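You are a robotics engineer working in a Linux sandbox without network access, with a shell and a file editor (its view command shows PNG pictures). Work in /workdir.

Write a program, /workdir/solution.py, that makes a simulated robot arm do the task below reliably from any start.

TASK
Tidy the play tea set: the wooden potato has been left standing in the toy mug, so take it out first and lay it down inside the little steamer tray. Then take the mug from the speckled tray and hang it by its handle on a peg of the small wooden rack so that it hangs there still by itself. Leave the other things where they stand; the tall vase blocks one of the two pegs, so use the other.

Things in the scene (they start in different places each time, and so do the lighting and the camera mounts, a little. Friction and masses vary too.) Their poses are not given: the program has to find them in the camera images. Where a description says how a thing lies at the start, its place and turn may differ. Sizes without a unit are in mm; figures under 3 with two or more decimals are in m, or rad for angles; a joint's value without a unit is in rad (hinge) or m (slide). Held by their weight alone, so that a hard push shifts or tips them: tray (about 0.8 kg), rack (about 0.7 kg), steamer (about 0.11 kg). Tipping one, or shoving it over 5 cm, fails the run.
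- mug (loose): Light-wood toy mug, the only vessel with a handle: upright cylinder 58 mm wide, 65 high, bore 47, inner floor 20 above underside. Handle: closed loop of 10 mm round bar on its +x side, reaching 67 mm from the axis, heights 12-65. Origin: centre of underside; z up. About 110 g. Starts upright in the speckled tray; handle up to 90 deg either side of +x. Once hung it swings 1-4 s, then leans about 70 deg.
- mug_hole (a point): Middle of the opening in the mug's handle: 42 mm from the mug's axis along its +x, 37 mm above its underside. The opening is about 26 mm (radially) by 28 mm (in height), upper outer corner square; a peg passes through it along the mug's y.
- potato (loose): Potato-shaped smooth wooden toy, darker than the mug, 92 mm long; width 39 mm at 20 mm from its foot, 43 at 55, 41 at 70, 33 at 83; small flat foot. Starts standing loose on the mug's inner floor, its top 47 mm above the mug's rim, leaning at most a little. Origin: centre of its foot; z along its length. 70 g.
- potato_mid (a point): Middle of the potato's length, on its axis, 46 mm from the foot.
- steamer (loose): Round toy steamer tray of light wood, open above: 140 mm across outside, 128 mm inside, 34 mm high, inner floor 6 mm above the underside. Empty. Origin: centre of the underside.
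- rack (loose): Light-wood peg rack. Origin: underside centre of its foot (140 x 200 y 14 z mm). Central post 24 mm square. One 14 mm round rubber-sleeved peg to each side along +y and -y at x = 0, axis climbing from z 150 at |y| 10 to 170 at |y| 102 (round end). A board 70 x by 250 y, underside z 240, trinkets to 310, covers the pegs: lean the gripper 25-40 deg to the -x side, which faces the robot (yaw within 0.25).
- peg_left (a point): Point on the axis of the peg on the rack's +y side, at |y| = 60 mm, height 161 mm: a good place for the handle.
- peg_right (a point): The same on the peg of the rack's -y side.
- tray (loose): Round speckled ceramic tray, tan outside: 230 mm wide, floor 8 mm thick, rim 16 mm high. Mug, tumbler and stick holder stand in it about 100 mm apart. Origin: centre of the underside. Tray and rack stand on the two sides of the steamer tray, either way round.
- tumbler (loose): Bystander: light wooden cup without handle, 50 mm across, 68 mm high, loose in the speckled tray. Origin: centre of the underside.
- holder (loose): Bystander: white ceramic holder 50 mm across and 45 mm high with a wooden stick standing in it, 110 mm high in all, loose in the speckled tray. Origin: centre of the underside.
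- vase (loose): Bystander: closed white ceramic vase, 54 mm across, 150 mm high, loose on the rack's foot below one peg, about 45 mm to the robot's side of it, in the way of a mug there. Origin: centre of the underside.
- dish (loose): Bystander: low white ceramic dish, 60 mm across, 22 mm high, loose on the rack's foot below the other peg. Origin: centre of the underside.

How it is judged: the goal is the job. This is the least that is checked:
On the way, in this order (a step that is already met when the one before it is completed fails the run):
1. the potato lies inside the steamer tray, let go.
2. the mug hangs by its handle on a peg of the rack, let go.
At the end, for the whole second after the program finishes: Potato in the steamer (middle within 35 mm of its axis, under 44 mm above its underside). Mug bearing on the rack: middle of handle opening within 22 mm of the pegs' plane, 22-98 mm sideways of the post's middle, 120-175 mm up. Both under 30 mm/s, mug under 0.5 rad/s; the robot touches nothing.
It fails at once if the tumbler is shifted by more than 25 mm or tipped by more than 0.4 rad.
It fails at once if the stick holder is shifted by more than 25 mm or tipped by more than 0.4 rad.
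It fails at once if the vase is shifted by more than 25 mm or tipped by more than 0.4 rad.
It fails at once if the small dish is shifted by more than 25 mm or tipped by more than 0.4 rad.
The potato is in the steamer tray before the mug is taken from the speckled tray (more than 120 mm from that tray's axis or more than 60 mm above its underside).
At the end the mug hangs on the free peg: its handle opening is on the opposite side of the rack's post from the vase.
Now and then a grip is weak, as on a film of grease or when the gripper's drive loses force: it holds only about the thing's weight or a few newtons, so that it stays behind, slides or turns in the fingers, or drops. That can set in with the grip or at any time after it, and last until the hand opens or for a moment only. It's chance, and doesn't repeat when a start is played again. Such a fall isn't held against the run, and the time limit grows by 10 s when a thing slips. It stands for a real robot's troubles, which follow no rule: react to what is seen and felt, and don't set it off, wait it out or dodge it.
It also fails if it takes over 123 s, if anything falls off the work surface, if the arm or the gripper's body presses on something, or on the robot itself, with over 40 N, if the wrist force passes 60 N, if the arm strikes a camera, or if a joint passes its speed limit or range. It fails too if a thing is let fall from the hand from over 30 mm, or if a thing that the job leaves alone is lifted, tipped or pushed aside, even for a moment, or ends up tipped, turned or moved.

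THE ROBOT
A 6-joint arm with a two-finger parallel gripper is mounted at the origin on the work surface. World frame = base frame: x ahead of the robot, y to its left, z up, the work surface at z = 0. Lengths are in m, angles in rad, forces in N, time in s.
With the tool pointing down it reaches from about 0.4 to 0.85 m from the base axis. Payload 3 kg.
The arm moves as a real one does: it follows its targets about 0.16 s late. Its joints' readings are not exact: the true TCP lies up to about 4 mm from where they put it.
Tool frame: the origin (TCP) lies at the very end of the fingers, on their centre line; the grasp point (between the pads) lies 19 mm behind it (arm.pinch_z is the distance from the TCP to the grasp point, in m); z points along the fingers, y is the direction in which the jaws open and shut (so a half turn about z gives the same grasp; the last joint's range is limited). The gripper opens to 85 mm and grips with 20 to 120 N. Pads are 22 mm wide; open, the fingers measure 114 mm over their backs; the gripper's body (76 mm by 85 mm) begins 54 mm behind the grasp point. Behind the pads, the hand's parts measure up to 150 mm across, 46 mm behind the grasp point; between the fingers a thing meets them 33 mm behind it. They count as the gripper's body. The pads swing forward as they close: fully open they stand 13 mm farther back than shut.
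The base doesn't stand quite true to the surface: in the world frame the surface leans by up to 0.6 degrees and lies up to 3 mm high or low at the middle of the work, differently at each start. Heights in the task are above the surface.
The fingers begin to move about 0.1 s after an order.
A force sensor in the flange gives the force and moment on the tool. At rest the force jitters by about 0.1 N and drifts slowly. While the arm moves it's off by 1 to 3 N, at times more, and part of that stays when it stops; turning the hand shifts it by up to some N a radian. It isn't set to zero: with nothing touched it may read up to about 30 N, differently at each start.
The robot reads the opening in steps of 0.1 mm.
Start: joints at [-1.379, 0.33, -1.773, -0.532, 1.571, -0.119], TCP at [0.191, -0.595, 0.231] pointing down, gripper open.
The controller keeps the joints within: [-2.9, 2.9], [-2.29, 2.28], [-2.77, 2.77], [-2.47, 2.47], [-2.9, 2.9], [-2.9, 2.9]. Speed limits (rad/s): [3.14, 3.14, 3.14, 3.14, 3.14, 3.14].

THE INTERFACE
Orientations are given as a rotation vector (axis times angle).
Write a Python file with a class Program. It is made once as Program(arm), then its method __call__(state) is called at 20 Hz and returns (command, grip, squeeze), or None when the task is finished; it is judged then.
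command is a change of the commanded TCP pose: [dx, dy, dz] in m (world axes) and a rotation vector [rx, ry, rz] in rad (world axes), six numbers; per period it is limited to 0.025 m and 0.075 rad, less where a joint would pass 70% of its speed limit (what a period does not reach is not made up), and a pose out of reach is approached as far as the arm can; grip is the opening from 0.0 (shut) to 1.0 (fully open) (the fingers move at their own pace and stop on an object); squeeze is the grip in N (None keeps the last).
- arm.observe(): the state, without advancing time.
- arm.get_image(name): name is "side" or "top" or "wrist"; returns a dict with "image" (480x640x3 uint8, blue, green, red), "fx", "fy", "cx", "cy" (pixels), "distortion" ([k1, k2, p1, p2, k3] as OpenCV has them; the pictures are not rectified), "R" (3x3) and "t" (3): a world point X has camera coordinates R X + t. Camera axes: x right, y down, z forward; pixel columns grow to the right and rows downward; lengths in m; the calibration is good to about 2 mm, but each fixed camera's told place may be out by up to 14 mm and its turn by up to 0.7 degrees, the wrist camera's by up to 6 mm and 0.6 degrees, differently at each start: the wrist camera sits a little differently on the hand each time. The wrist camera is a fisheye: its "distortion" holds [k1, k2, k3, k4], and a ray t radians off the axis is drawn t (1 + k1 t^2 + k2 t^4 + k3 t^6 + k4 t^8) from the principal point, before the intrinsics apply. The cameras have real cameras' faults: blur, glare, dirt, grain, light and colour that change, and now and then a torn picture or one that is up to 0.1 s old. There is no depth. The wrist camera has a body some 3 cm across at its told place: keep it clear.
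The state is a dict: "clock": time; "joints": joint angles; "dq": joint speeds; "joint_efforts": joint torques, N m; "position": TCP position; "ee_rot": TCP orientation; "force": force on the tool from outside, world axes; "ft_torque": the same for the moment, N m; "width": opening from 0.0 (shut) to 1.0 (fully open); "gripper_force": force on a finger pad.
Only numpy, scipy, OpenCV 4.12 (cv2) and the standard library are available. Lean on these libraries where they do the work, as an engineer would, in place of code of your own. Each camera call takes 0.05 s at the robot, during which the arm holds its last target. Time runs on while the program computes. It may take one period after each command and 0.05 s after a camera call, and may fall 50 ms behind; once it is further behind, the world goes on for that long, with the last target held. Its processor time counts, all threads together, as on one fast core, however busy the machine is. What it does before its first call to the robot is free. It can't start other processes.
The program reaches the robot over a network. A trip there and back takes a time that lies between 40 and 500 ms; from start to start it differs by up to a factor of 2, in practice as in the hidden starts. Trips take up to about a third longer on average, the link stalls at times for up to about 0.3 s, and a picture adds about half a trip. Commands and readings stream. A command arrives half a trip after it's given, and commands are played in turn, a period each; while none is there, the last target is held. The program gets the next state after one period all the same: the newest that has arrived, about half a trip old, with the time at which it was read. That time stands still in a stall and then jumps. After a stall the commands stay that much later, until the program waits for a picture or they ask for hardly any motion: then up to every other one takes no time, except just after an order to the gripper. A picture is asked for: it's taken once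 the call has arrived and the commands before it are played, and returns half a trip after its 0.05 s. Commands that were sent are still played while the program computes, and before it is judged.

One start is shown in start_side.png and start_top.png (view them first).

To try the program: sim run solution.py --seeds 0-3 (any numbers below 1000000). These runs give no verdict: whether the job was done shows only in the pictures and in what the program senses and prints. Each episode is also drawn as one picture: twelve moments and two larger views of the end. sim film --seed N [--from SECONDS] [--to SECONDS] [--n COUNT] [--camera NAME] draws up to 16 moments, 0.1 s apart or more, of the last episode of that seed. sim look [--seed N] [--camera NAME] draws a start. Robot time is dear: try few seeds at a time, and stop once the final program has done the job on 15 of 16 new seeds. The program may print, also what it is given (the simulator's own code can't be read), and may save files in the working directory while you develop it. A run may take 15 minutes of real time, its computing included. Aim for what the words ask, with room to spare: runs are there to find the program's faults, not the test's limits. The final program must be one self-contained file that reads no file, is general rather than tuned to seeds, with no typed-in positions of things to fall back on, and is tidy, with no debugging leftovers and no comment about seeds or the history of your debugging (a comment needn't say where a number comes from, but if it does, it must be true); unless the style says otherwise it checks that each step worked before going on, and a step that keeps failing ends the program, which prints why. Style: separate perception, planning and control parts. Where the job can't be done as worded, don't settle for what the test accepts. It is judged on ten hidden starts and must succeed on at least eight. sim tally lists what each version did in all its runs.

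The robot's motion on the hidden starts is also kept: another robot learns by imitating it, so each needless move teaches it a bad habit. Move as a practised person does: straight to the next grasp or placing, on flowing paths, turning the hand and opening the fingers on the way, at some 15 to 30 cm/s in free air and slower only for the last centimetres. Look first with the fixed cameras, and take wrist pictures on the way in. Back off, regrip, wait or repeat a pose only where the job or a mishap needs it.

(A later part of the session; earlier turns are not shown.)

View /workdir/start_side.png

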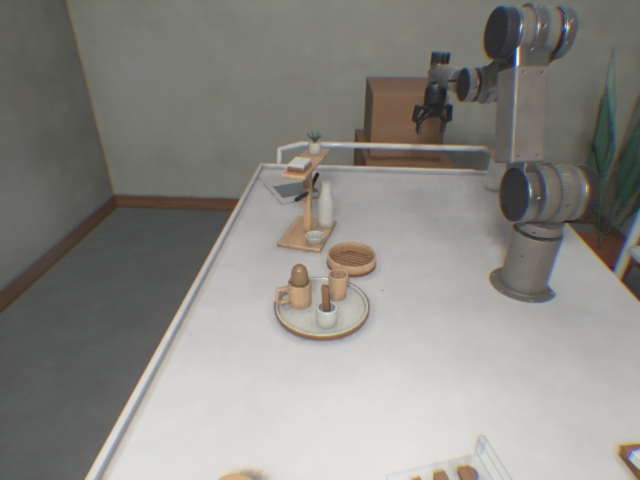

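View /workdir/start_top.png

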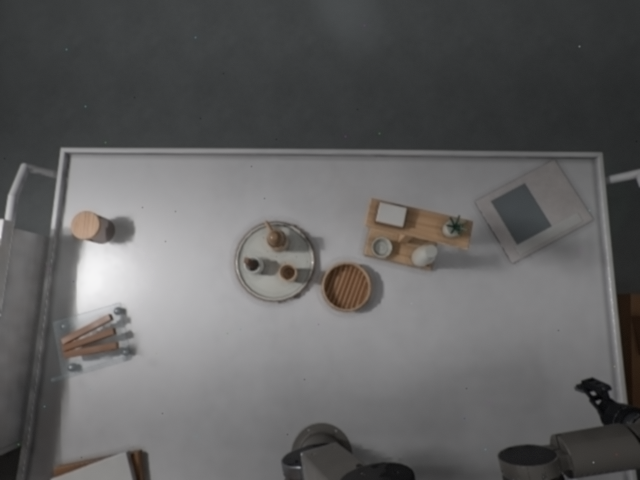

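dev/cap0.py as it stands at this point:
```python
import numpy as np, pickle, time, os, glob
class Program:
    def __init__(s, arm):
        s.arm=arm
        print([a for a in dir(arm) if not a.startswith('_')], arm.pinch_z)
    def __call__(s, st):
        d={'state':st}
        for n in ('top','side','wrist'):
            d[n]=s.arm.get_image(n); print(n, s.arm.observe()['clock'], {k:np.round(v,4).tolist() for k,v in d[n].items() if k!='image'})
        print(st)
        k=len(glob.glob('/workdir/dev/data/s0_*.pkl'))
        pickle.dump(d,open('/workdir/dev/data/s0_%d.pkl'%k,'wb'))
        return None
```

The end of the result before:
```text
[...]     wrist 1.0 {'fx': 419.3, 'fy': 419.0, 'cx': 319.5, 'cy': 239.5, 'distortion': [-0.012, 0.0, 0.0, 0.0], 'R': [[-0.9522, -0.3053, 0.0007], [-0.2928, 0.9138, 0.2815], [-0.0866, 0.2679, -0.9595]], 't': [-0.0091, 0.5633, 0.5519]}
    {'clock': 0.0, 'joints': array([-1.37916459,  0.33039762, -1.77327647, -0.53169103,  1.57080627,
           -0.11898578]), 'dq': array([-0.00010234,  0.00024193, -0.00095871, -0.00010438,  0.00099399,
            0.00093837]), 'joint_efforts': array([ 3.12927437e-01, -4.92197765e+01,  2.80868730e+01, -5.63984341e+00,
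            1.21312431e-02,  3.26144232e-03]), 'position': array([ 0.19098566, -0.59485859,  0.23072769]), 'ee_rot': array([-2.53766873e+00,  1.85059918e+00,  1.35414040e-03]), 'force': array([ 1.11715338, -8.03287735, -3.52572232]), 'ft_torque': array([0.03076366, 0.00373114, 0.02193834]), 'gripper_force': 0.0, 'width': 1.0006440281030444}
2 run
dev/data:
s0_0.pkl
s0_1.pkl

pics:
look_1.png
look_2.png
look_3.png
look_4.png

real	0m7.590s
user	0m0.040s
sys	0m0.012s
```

```bash
cd /workdir; cat > dev/cap0.py <<'E'
import numpy as np, pickle, zlib
class Program:
    def __init__(s, arm):
        s.arm=arm
    def __call__(s, st):
        d={'state':st}
        for n in ('top','side','wrist'):
            d[n]=s.arm.get_image(n)
        k=zlib.crc32(np.round(d['top']['t'],5).tobytes())
        print('key',k, s.arm.observe()['clock'])
        pickle.dump(d,open('/workdir/dev/data/k_%d.pkl'%k,'wb'))
        return None
E
rm dev/data/*; time sim run dev/cap0.py --seeds 0-15 > dev/cap0.log; python3 - <<'E'
import re,os,pickle,cv2,numpy as np
t=open('/workdir/dev/cap0.log').read()
for s,k,c in re.findall(r'seed (\d+):.*?key (\d+) ([\d.]+)',t,re.S):
    os.rename(f'/workdir/dev/data/k_{k}.pkl',f'/workdir/dev/data/start_{s}.pkl'); print(s,c,end='; ')
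D=[pickle.load(open(f'/workdir/dev/data/start_{s}.pkl','rb')) for s in range(16)]
T=[cv2.resize(d['top']['image'][160:350,150:500],None,fx=1.4,fy=1.4,interpolation=cv2.INTER_CUBIC) for d in D]
cv2.imwrite('/workdir/pics/tops.png',np.vstack([np.hstack(T[i*4:i*4+4]) for i in range(4)]))
T=[cv2.resize(d['side']['image'][110:420,170:430],None,fx=1.2,fy=1.2,interpolation=cv2.INTER_CUBIC) for d in D]
cv2.imwrite('/workdir/pics/sides.png',np.vstack([np.hstack(T[i*4:i*4+4]) for i in range(4)]))
T=[cv2.resize(d['wrist']['image'],None,fx=.7,fy=.7) for d in D]
cv2.imwrite('/workdir/pics/wrists.png',np.vstack([np.hstack(T[i*4:i*4+4]) for i in range(4)]))
E
```

View /workdir/pics/tops.png

View /workdir/pics/sides.png

View /workdir/pics/wrists.png

```text
0 1.425; 1 1.0; 2 1.5833; 3 1.1417; 4 1.8167; 5 1.4917; 6 1.5333; 7 1.625; 8 1.6417; 9 1.3583; 10 1.85; 11 1.5167; 12 1.2833; 13 1.4167; 14 1.3833; 15 1.2417; 

real	0m42.010s
user	0m0.022s
sys	0m0.018s
```

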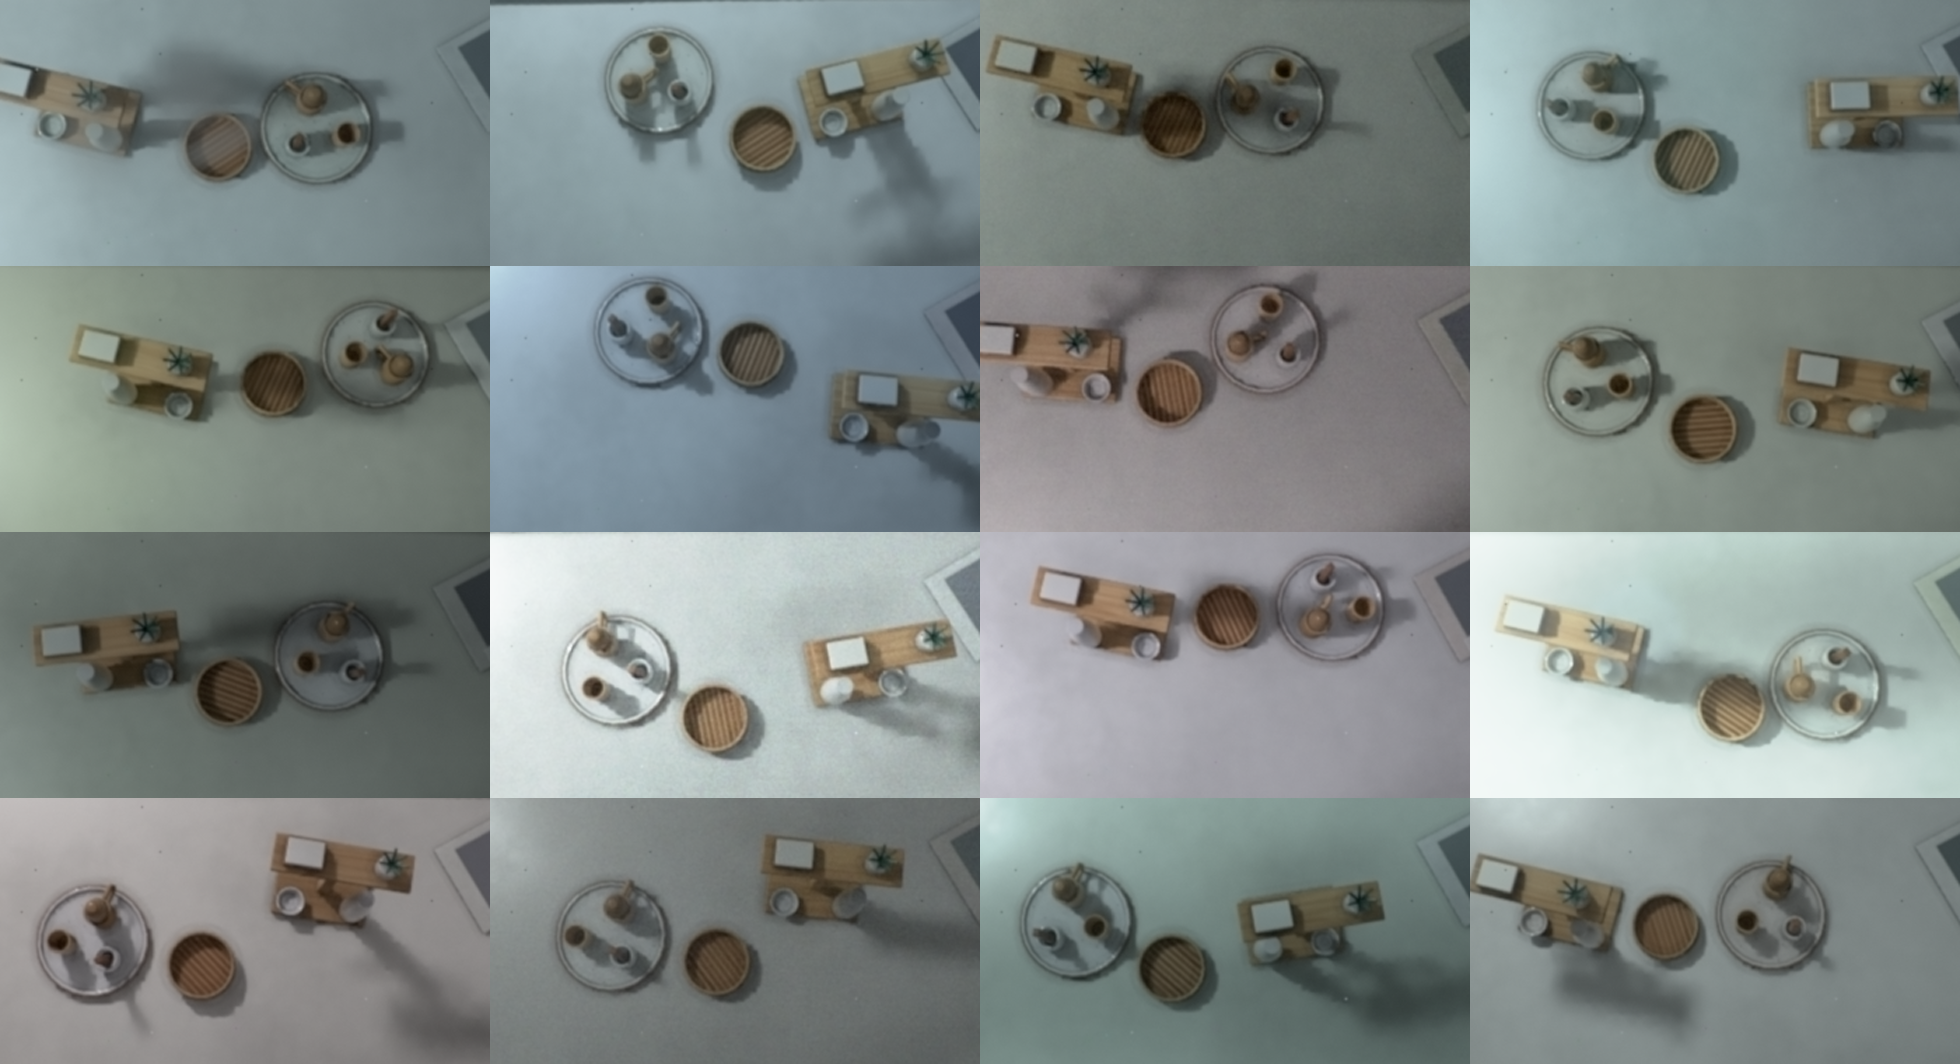

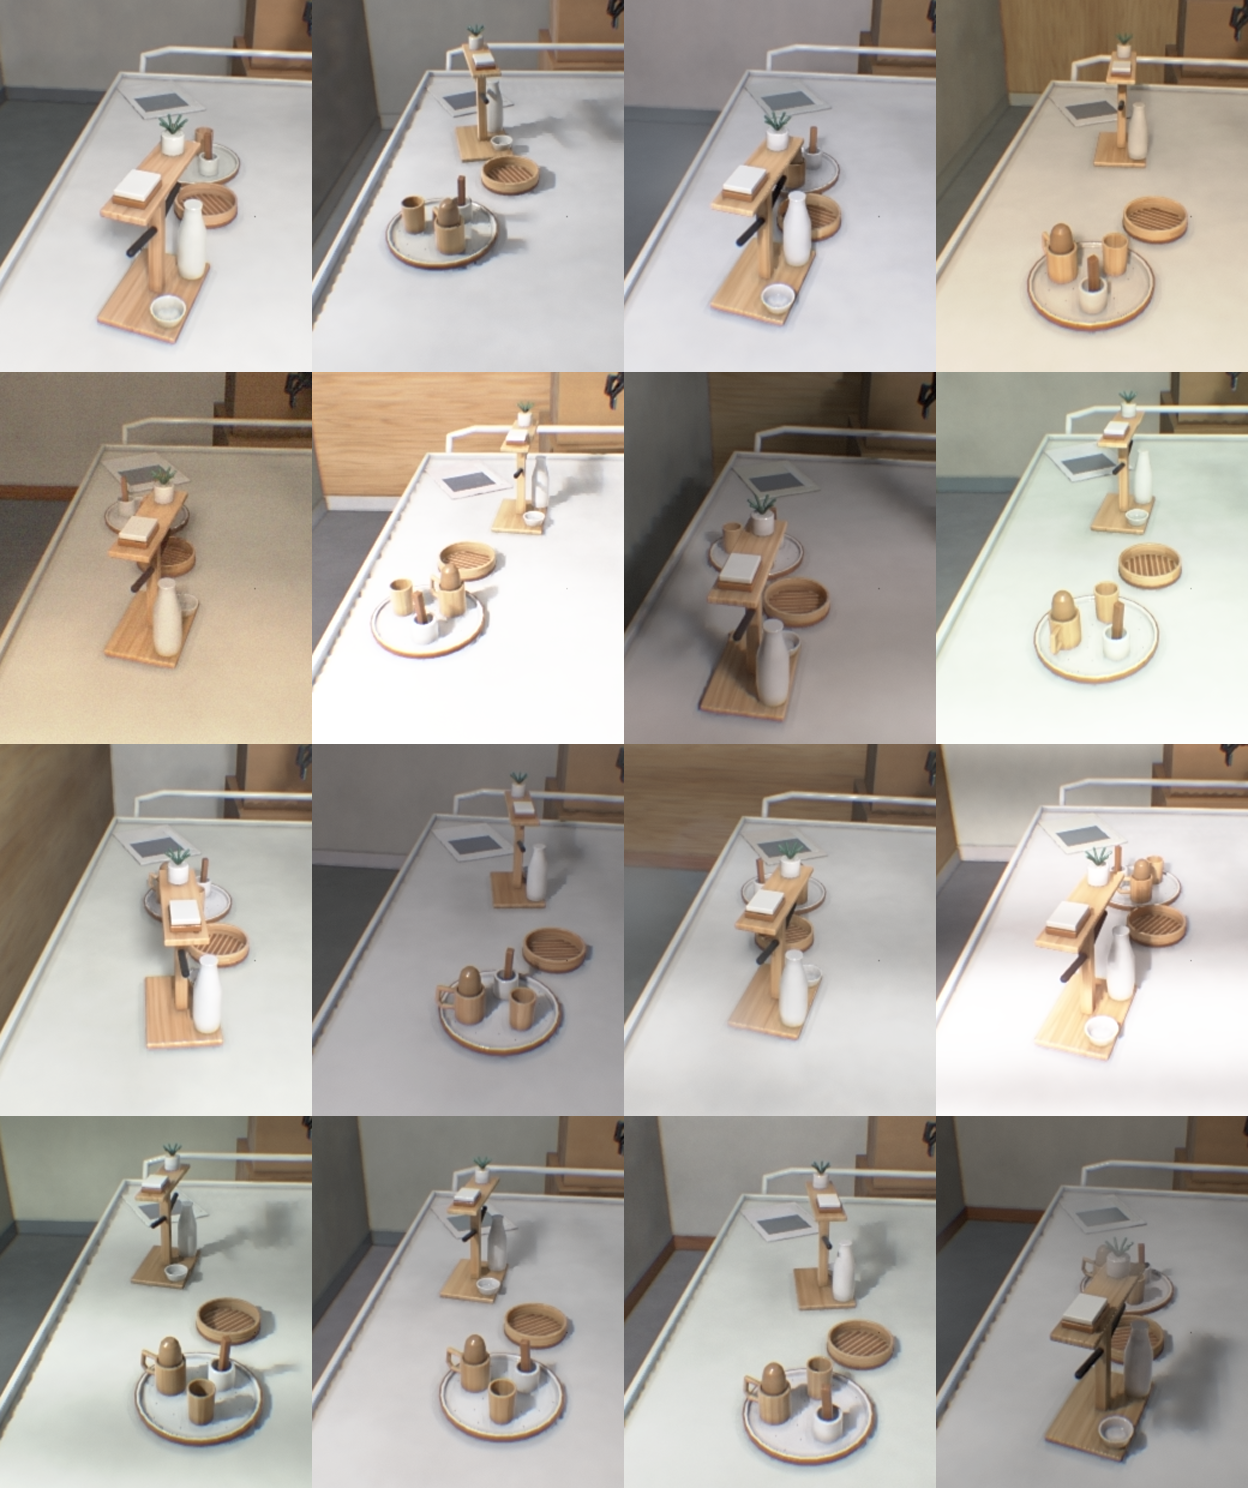

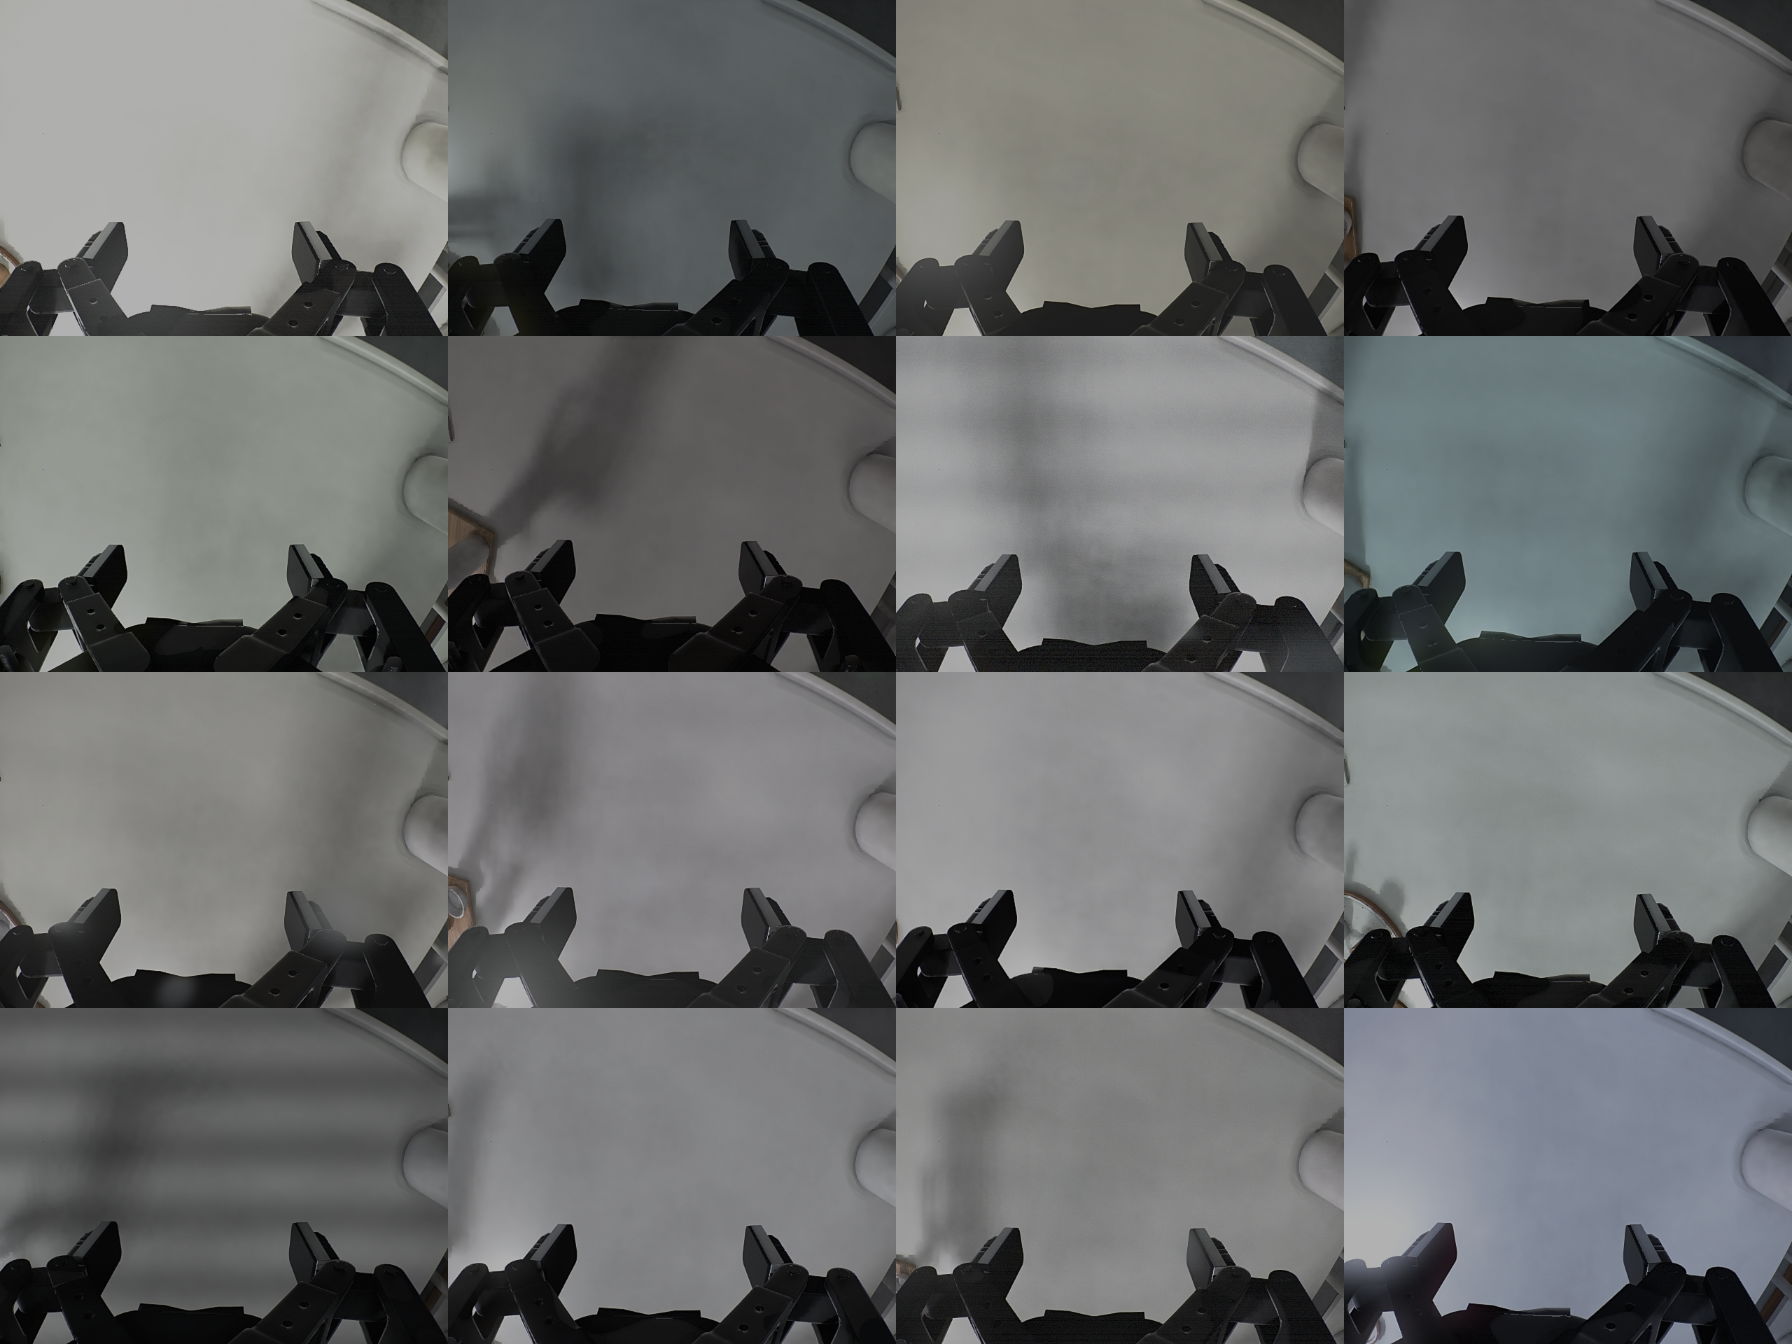

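```bash
cd /workdir; cat > dev/util.py <<'E'
import pickle, cv2, numpy as np
def load(n): return pickle.load(open(f'/workdir/dev/data/{n}.pkl','rb'))
def grid(T,n,path):
    T=list(T)
    while len(T)%n: T.append(np.zeros_like(T[0]))
    cv2.imwrite('/workdir/pics/'+path,np.vstack([np.hstack(T[i:i+n]) for i in range(0,len(T),n)]))
E
python3 - <<'E'
import sys; sys.path.insert(0,'dev')
from util import *
T=[]
for s in range(16):
    im=load(f'start_{s}')['top']['image'].astype(np.float32)
    L=np.log(cv2.GaussianBlur(im,(0,0),0.7)+6)
    c=L[...,2]-L[...,0]
    c-=np.median(c[170:400,120:520])
    T.append(cv2.resize(np.clip(c*255/0.9+30,0,255).astype(np.uint8)[150:340,130:520],None,fx=1.25,fy=1.25,interpolation=cv2.INTER_CUBIC))
grid(T,4,'a.png')
T=[cv2.resize(load(f'start_{s}')['top']['image'][170:320,230:480],None,fx=4,fy=4,interpolation=cv2.INTER_CUBIC) for s in (9,1,7,13)]
grid(T,2,'b.png')
E
```

View /workdir/pics/a.png

View /workdir/pics/b.png

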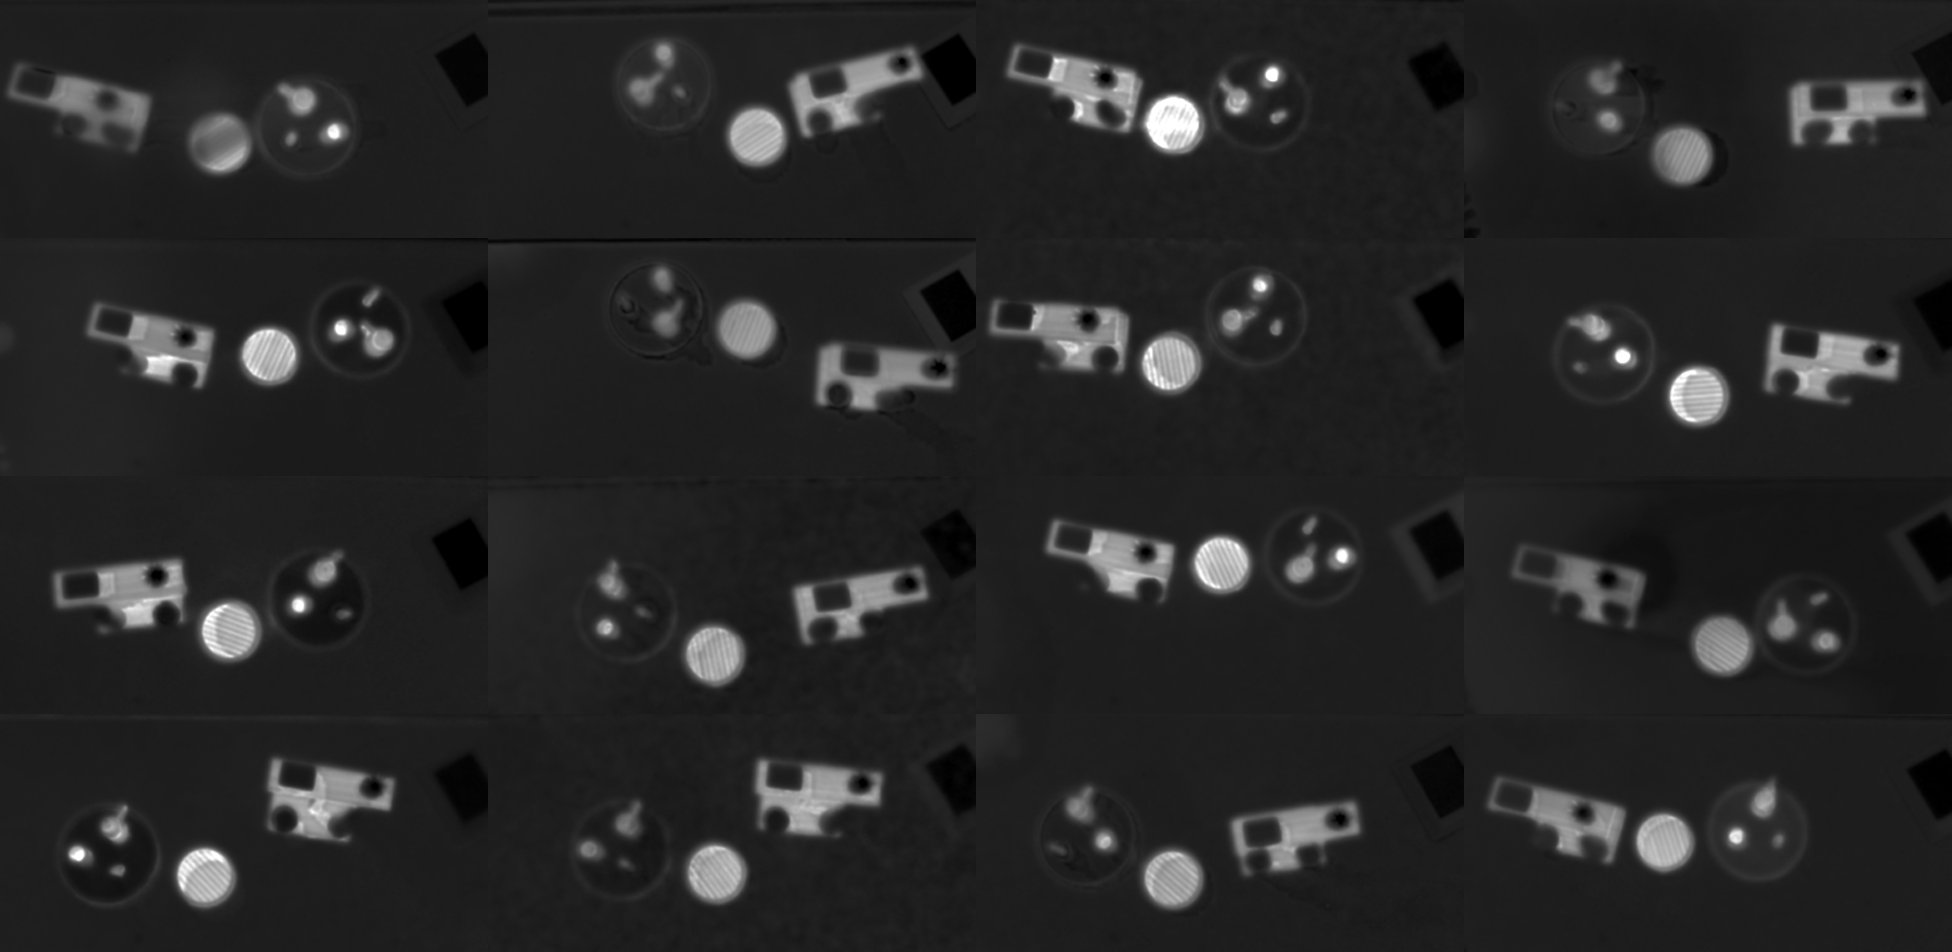

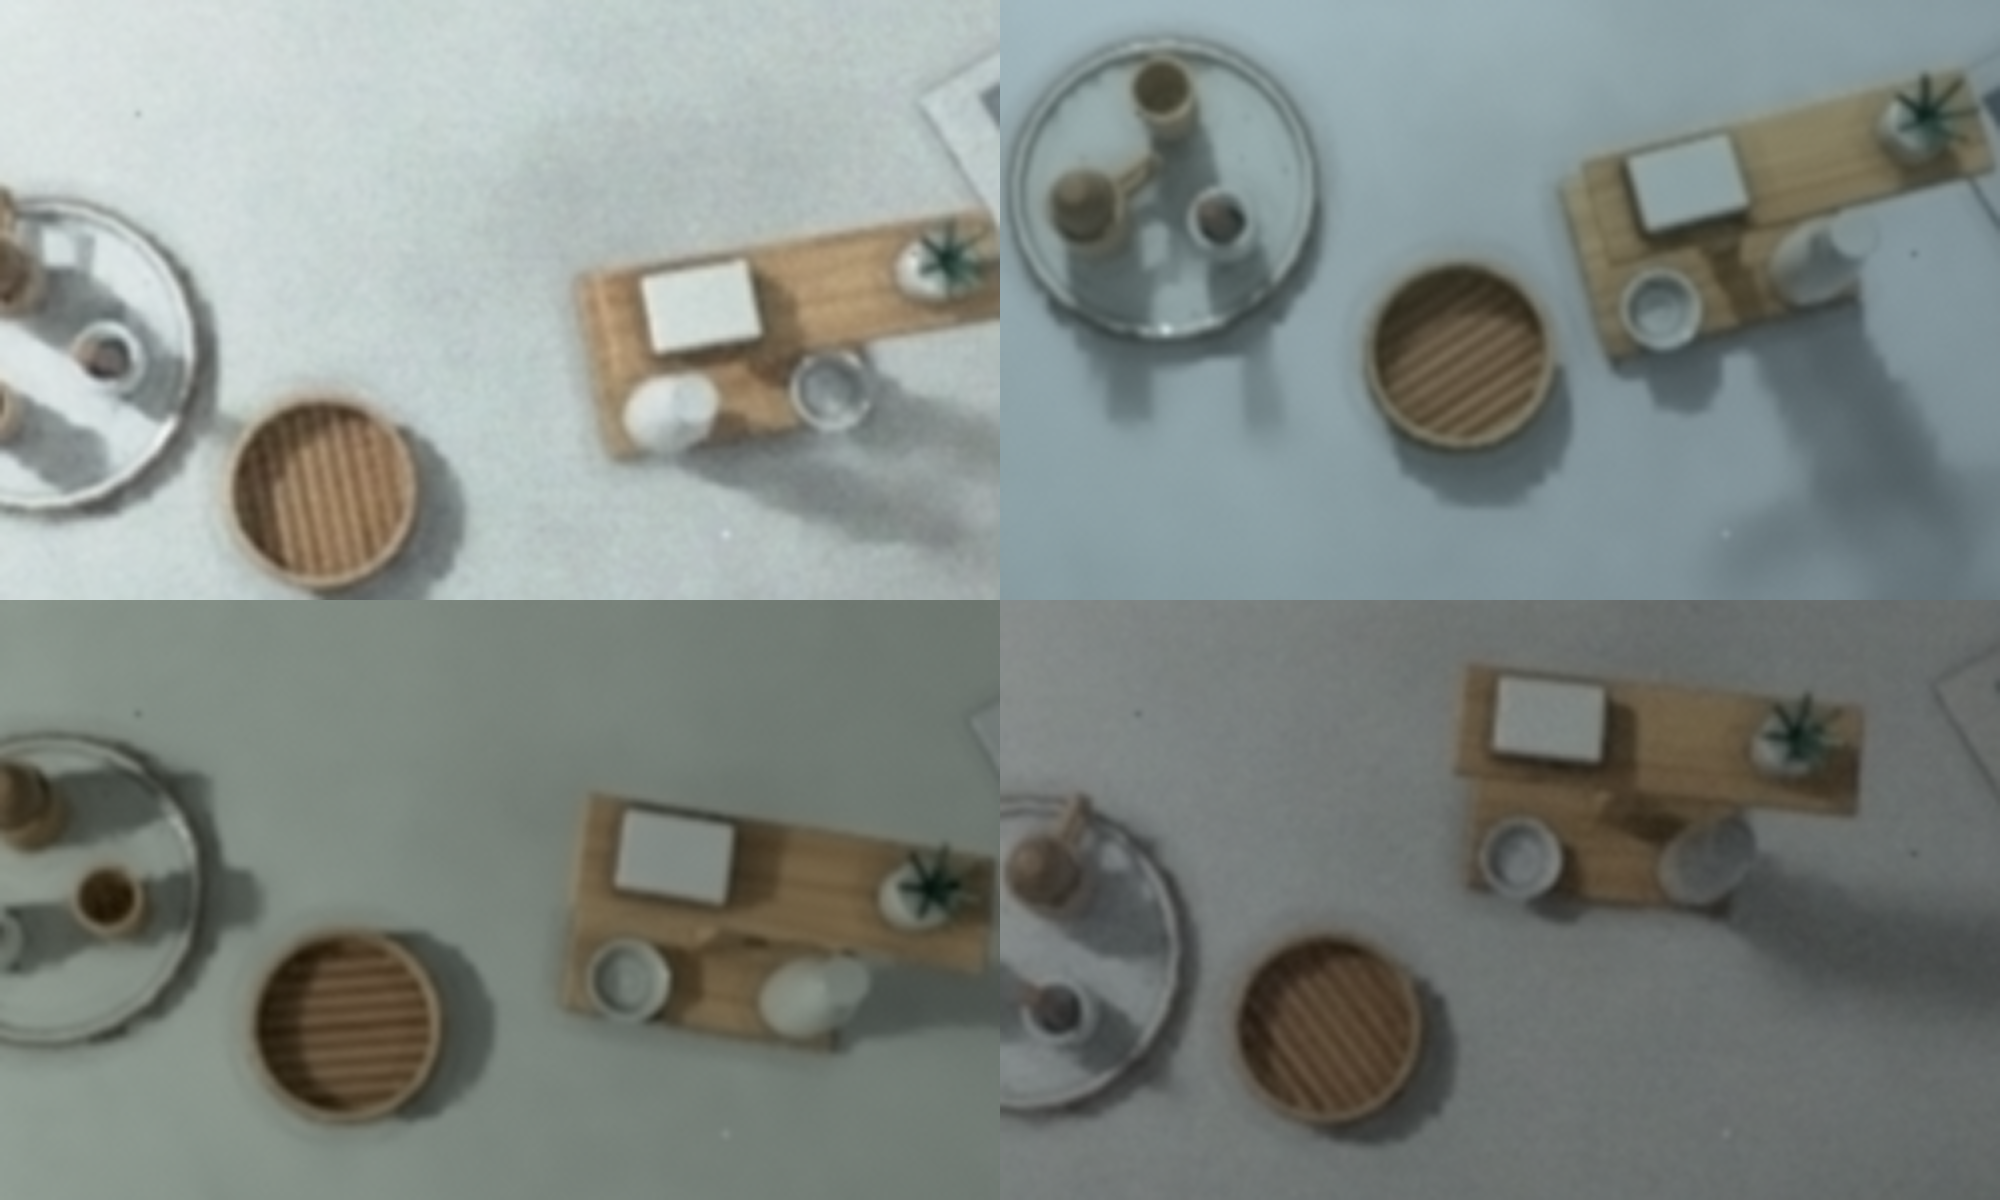

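```bash
cd /workdir; cat > dev/top.py <<'E'
import cv2, numpy as np
from scipy.spatial.transform import Rotation as Rot
class View:
    def __init__(s, shot, fisheye=False):
        s.image=shot['image']; s.R=np.array(shot['R']); s.t=np.array(shot['t'])
        s.K=np.array([[shot['fx'],0,shot['cx']],[0,shot['fy'],shot['cy']],[0,0,1.]])
        s.D=np.array(shot['distortion'],float); s.fisheye=fisheye
        L=np.log(cv2.GaussianBlur(s.image.astype(np.float32),(0,0),0.7)+6)
        s.light=L.mean(2); w=L[...,2]-L[...,0]; s.wood=w-np.median(w[150:400:3,120:520:3])
    def project(s,P):
        X=P@s.R.T+s.t
        x,y,z=X[...,0],X[...,1],X[...,2]
        D=s.D
        if s.fisheye:
            r=np.hypot(x,y)+1e-12; t=np.arctan2(r,z); k=t*(1+t*t*(D[0]+t*t*(D[1]+t*t*(D[2]+t*t*D[3]))))/r; u,v=x*k,y*k
        else:
            x,y=x/z,y/z; r=x*x+y*y; k=1+r*(D[0]+r*(D[1]+r*D[4]))
            u=x*k+2*D[2]*x*y+D[3]*(r+2*x*x); v=y*k+D[2]*(r+2*y*y)+2*D[3]*x*y
        return np.stack([u*s.K[0,0]+s.K[0,2],v*s.K[1,1]+s.K[1,2]],-1)
    def plan(s,img,z,xs,ys):
        X,Y=np.meshgrid(xs,ys,indexing='ij')
        uv=s.project(np.stack([X,Y,np.full_like(X,z)],-1)).astype(np.float32)
        return cv2.remap(img,uv,None,cv2.INTER_LINEAR,borderMode=cv2.BORDER_REPLICATE)
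C=0.003
XS=np.arange(0.28,0.92,C); YS=np.arange(-0.6,0.6,C)
def tgrid(r):
    a=np.arange(-round(r/C),round(r/C)+1)*C
    return np.meshgrid(a,a,indexing='ij')
def corr(img,k): return cv2.filter2D(img,-1,k.astype(np.float32),borderType=cv2.BORDER_REPLICATE)
def contrast(a,b): return a/a.sum()-b/b.sum()
def peak(m):
    i,j=np.unravel_index(np.argmax(m),m.shape); return np.array([XS[i],YS[j]]),m[i,j]
def survey(v):
    X,Y=tgrid(0.14); r=np.hypot(X,Y)
    GX,GY=np.meshgrid(XS,YS,indexing='ij')
    w=np.clip(v.wood,0,0.3)
    st,q1=peak(corr(v.plan(w,0.028,XS,YS),contrast((r<0.068)&(r>0.05),(r>0.074)&(r<0.086))))
    hi=v.plan(w,0.25,XS,YS); lo=v.plan(w,0.014,XS,YS)
    best=(-9,)
    for yaw in np.arange(-0.3,0.31,0.05):
        a=X*np.cos(yaw)+Y*np.sin(yaw); b=-X*np.sin(yaw)+Y*np.cos(yaw)
        d=np.maximum(abs(a)-0.035,abs(b)-0.125); e=np.maximum(abs(a)-0.07,abs(b)-0.1)
        m=corr(hi,contrast((d<0)&(d>-0.01),(d>0)&(d<0.01)))+corr(lo,contrast((e<0)&(e>-0.01),(e>0)&(e<0.01)))
        p,q=peak(m)
        if q>best[0]: best=(q,p,yaw)
    g=v.plan(v.light,0.014,XS,YS)
    ridge=np.minimum(np.abs(cv2.GaussianBlur(g,(0,0),0.7)-cv2.GaussianBlur(g,(0,0),2.5)),0.06)
    m=corr(ridge,contrast((r>0.106)&(r<0.118),((r>0.124)&(r<0.136))|((r>0.088)&(r<0.1))))
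    m[np.hypot(GX-st[0],GY-st[1])<0.17]=-1; m[(GY-st[1])*(best[1][1]-st[1])>0]=-1
    tr,q2=peak(m)
    k=contrast(r<0.03,(r>0.036)&(r<0.046))
    m=corr(v.plan(w,0.06,XS,YS),k); m[np.hypot(GX-tr[0],GY-tr[1])>0.085]=-1
    mug,q3=peak(m)
    return dict(steamer=st,rack=(best[1],best[2]),tray=tr,mug=mug,q=np.round([q1,best[0],q2,q3],3))
if __name__=='__main__':
    from util import *
    import time
    T=[]
    for s in range(16):
        v=View(load(f'start_{s}')['top']); t=time.time(); o=survey(v); print(s,{k:(np.round(x,3) if k!='rack' else np.round([*x[0],x[1]],3)) for k,x in o.items()},round(time.time()-t,2))
        im=cv2.resize(v.image,None,fx=2,fy=2); a=np.linspace(0,6.28,40)
        def dr(P): cv2.polylines(im,[np.int32(v.project(P)*2+.5)],True,(0,0,255))
        for k,r,z in (('steamer',.07,.034),('tray',.115,.016),('mug',.029,.073)): dr(np.c_[o[k][0]+r*np.cos(a),o[k][1]+r*np.sin(a),a*0+z])
        for hx,hy,z in ((.035,.125,.25),(.07,.1,.014)): dr(Rot.from_rotvec([0,0,o['rack'][1]]).apply([[hx,hy,z],[-hx,hy,z],[-hx,-hy,z],[hx,-hy,z]])+[*o['rack'][0],0])
        T.append(im[320:680,280:1020])
    grid(T,3,'a.png')
E
cd dev; python3 top.py
```

View /workdir/pics/a.png

```text
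0 {'steamer': array([0.517, 0.027]), 'rack': array([ 0.595,  0.303, -0.25 ]), 'tray': array([ 0.553, -0.183]), 'mug': array([ 0.538, -0.231]), 'q': array([0.191, 0.177, 0.013, 0.197], dtype=float32)} 0.24
1 {'steamer': array([ 0.52 , -0.063]), 'rack': array([ 0.607, -0.252,  0.25 ]), 'tray': array([0.649, 0.156]), 'mug': array([0.628, 0.204]), 'q': array([0.238, 0.175, 0.016, 0.167], dtype=float32)} 0.23
2 {'steamer': array([0.568, 0.081]), 'rack': array([ 0.634,  0.273, -0.2  ]), 'tray': array([ 0.622, -0.126]), 'mug': array([ 0.682, -0.15 ]), 'q': array([0.206, 0.17 , 0.016, 0.219], dtype=float32)} 0.24
3 {'steamer': array([0.463, 0.051]), 'rack': array([ 0.568, -0.309, -0.   ]), 'tray': array([0.574, 0.252]), 'mug': array([0.535, 0.219]), 'q': array([0.229, 0.161, 0.017, 0.183], dtype=float32)} 0.22
4 {'steamer': array([ 0.571, -0.069]), 'rack': array([ 0.583,  0.174, -0.2  ]), 'tray': array([ 0.634, -0.288]), 'mug': array([ 0.628, -0.231]), 'q': array([0.242, 0.196, 0.018, 0.22 ], dtype=float32)} 0.23
5 {'steamer': array([ 0.625, -0.063]), 'rack': array([ 0.505, -0.327, -0.1  ]), 'tray': array([0.676, 0.15 ]), 'mug': array([0.637, 0.123]), 'q': array([0.234, 0.169, 0.011, 0.188], dtype=float32)} 0.23
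6 {'steamer': array([0.556, 0.081]), 'rack': array([ 0.61 ,  0.291, -0.05 ]), 'tray': array([ 0.676, -0.129]), 'mug': array([ 0.652, -0.063]), 'q': array([0.226, 0.155, 0.015, 0.205], dtype=float32)} 0.23
7 {'steamer': array([0.478, 0.015]), 'rack': array([ 0.55 , -0.246, -0.15 ]), 'tray': array([0.565, 0.237]), 'mug': array([0.556, 0.186]), 'q': array([0.238, 0.183, 0.014, 0.218], dtype=float32)} 0.24
8 {'steamer': array([ 0.484, -0.012]), 'rack': array([0.559, 0.201, 0.1  ]), 'tray': array([ 0.568, -0.225]), 'mug': array([ 0.622, -0.225]), 'q': array([0.22 , 0.167, 0.015, 0.226], dtype=float32)} 0.23
9 {'steamer': array([0.448, 0.027]), 'rack': array([ 0.55 , -0.273,  0.15 ]), 'tray': array([0.574, 0.222]), 'mug': array([0.514, 0.27 ]), 'q': array([0.242, 0.216, 0.011, 0.189], dtype=float32)} 0.23
10 {'steamer': array([ 0.619, -0.033]), 'rack': array([ 0.613,  0.189, -0.15 ]), 'tray': array([ 0.646, -0.258]), 'mug': array([ 0.637, -0.312]), 'q': array([0.233, 0.202, 0.014, 0.225], dtype=float32)} 0.23
11 {'steamer': array([ 0.436, -0.039]), 'rack': array([ 0.568,  0.255, -0.25 ]), 'tray': array([ 0.481, -0.24 ]), 'mug': array([ 0.442, -0.273]), 'q': array([0.234, 0.176, 0.016, 0.21 ], dtype=float32)} 0.26
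12 {'steamer': array([0.466, 0.069]), 'rack': array([ 0.631, -0.183, -0.15 ]), 'tray': array([0.511, 0.3  ]), 'mug': array([0.571, 0.273]), 'q': array([0.248, 0.17 , 0.013, 0.227], dtype=float32)} 0.25
13 {'steamer': array([0.478, 0.027]), 'rack': array([ 0.643, -0.18 , -0.1  ]), 'tray': array([0.532, 0.258]), 'mug': array([0.592, 0.234]), 'q': array([0.239, 0.152, 0.012, 0.18 ], dtype=float32)} 0.21
14 {'steamer': array([0.436, 0.087]), 'rack': array([ 0.535, -0.159,  0.2  ]), 'tray': array([0.544, 0.282]), 'mug': array([0.517, 0.243]), 'q': array([0.244, 0.234, 0.013, 0.204], dtype=float32)} 0.21
15 {'steamer': array([0.535, 0.102]), 'rack': array([ 0.571,  0.309, -0.25 ]), 'tray': array([ 0.559, -0.12 ]), 'mug': array([ 0.622, -0.129]), 'q': array([0.244, 0.208, 0.014, 0.183], dtype=float32)} 0.21
```

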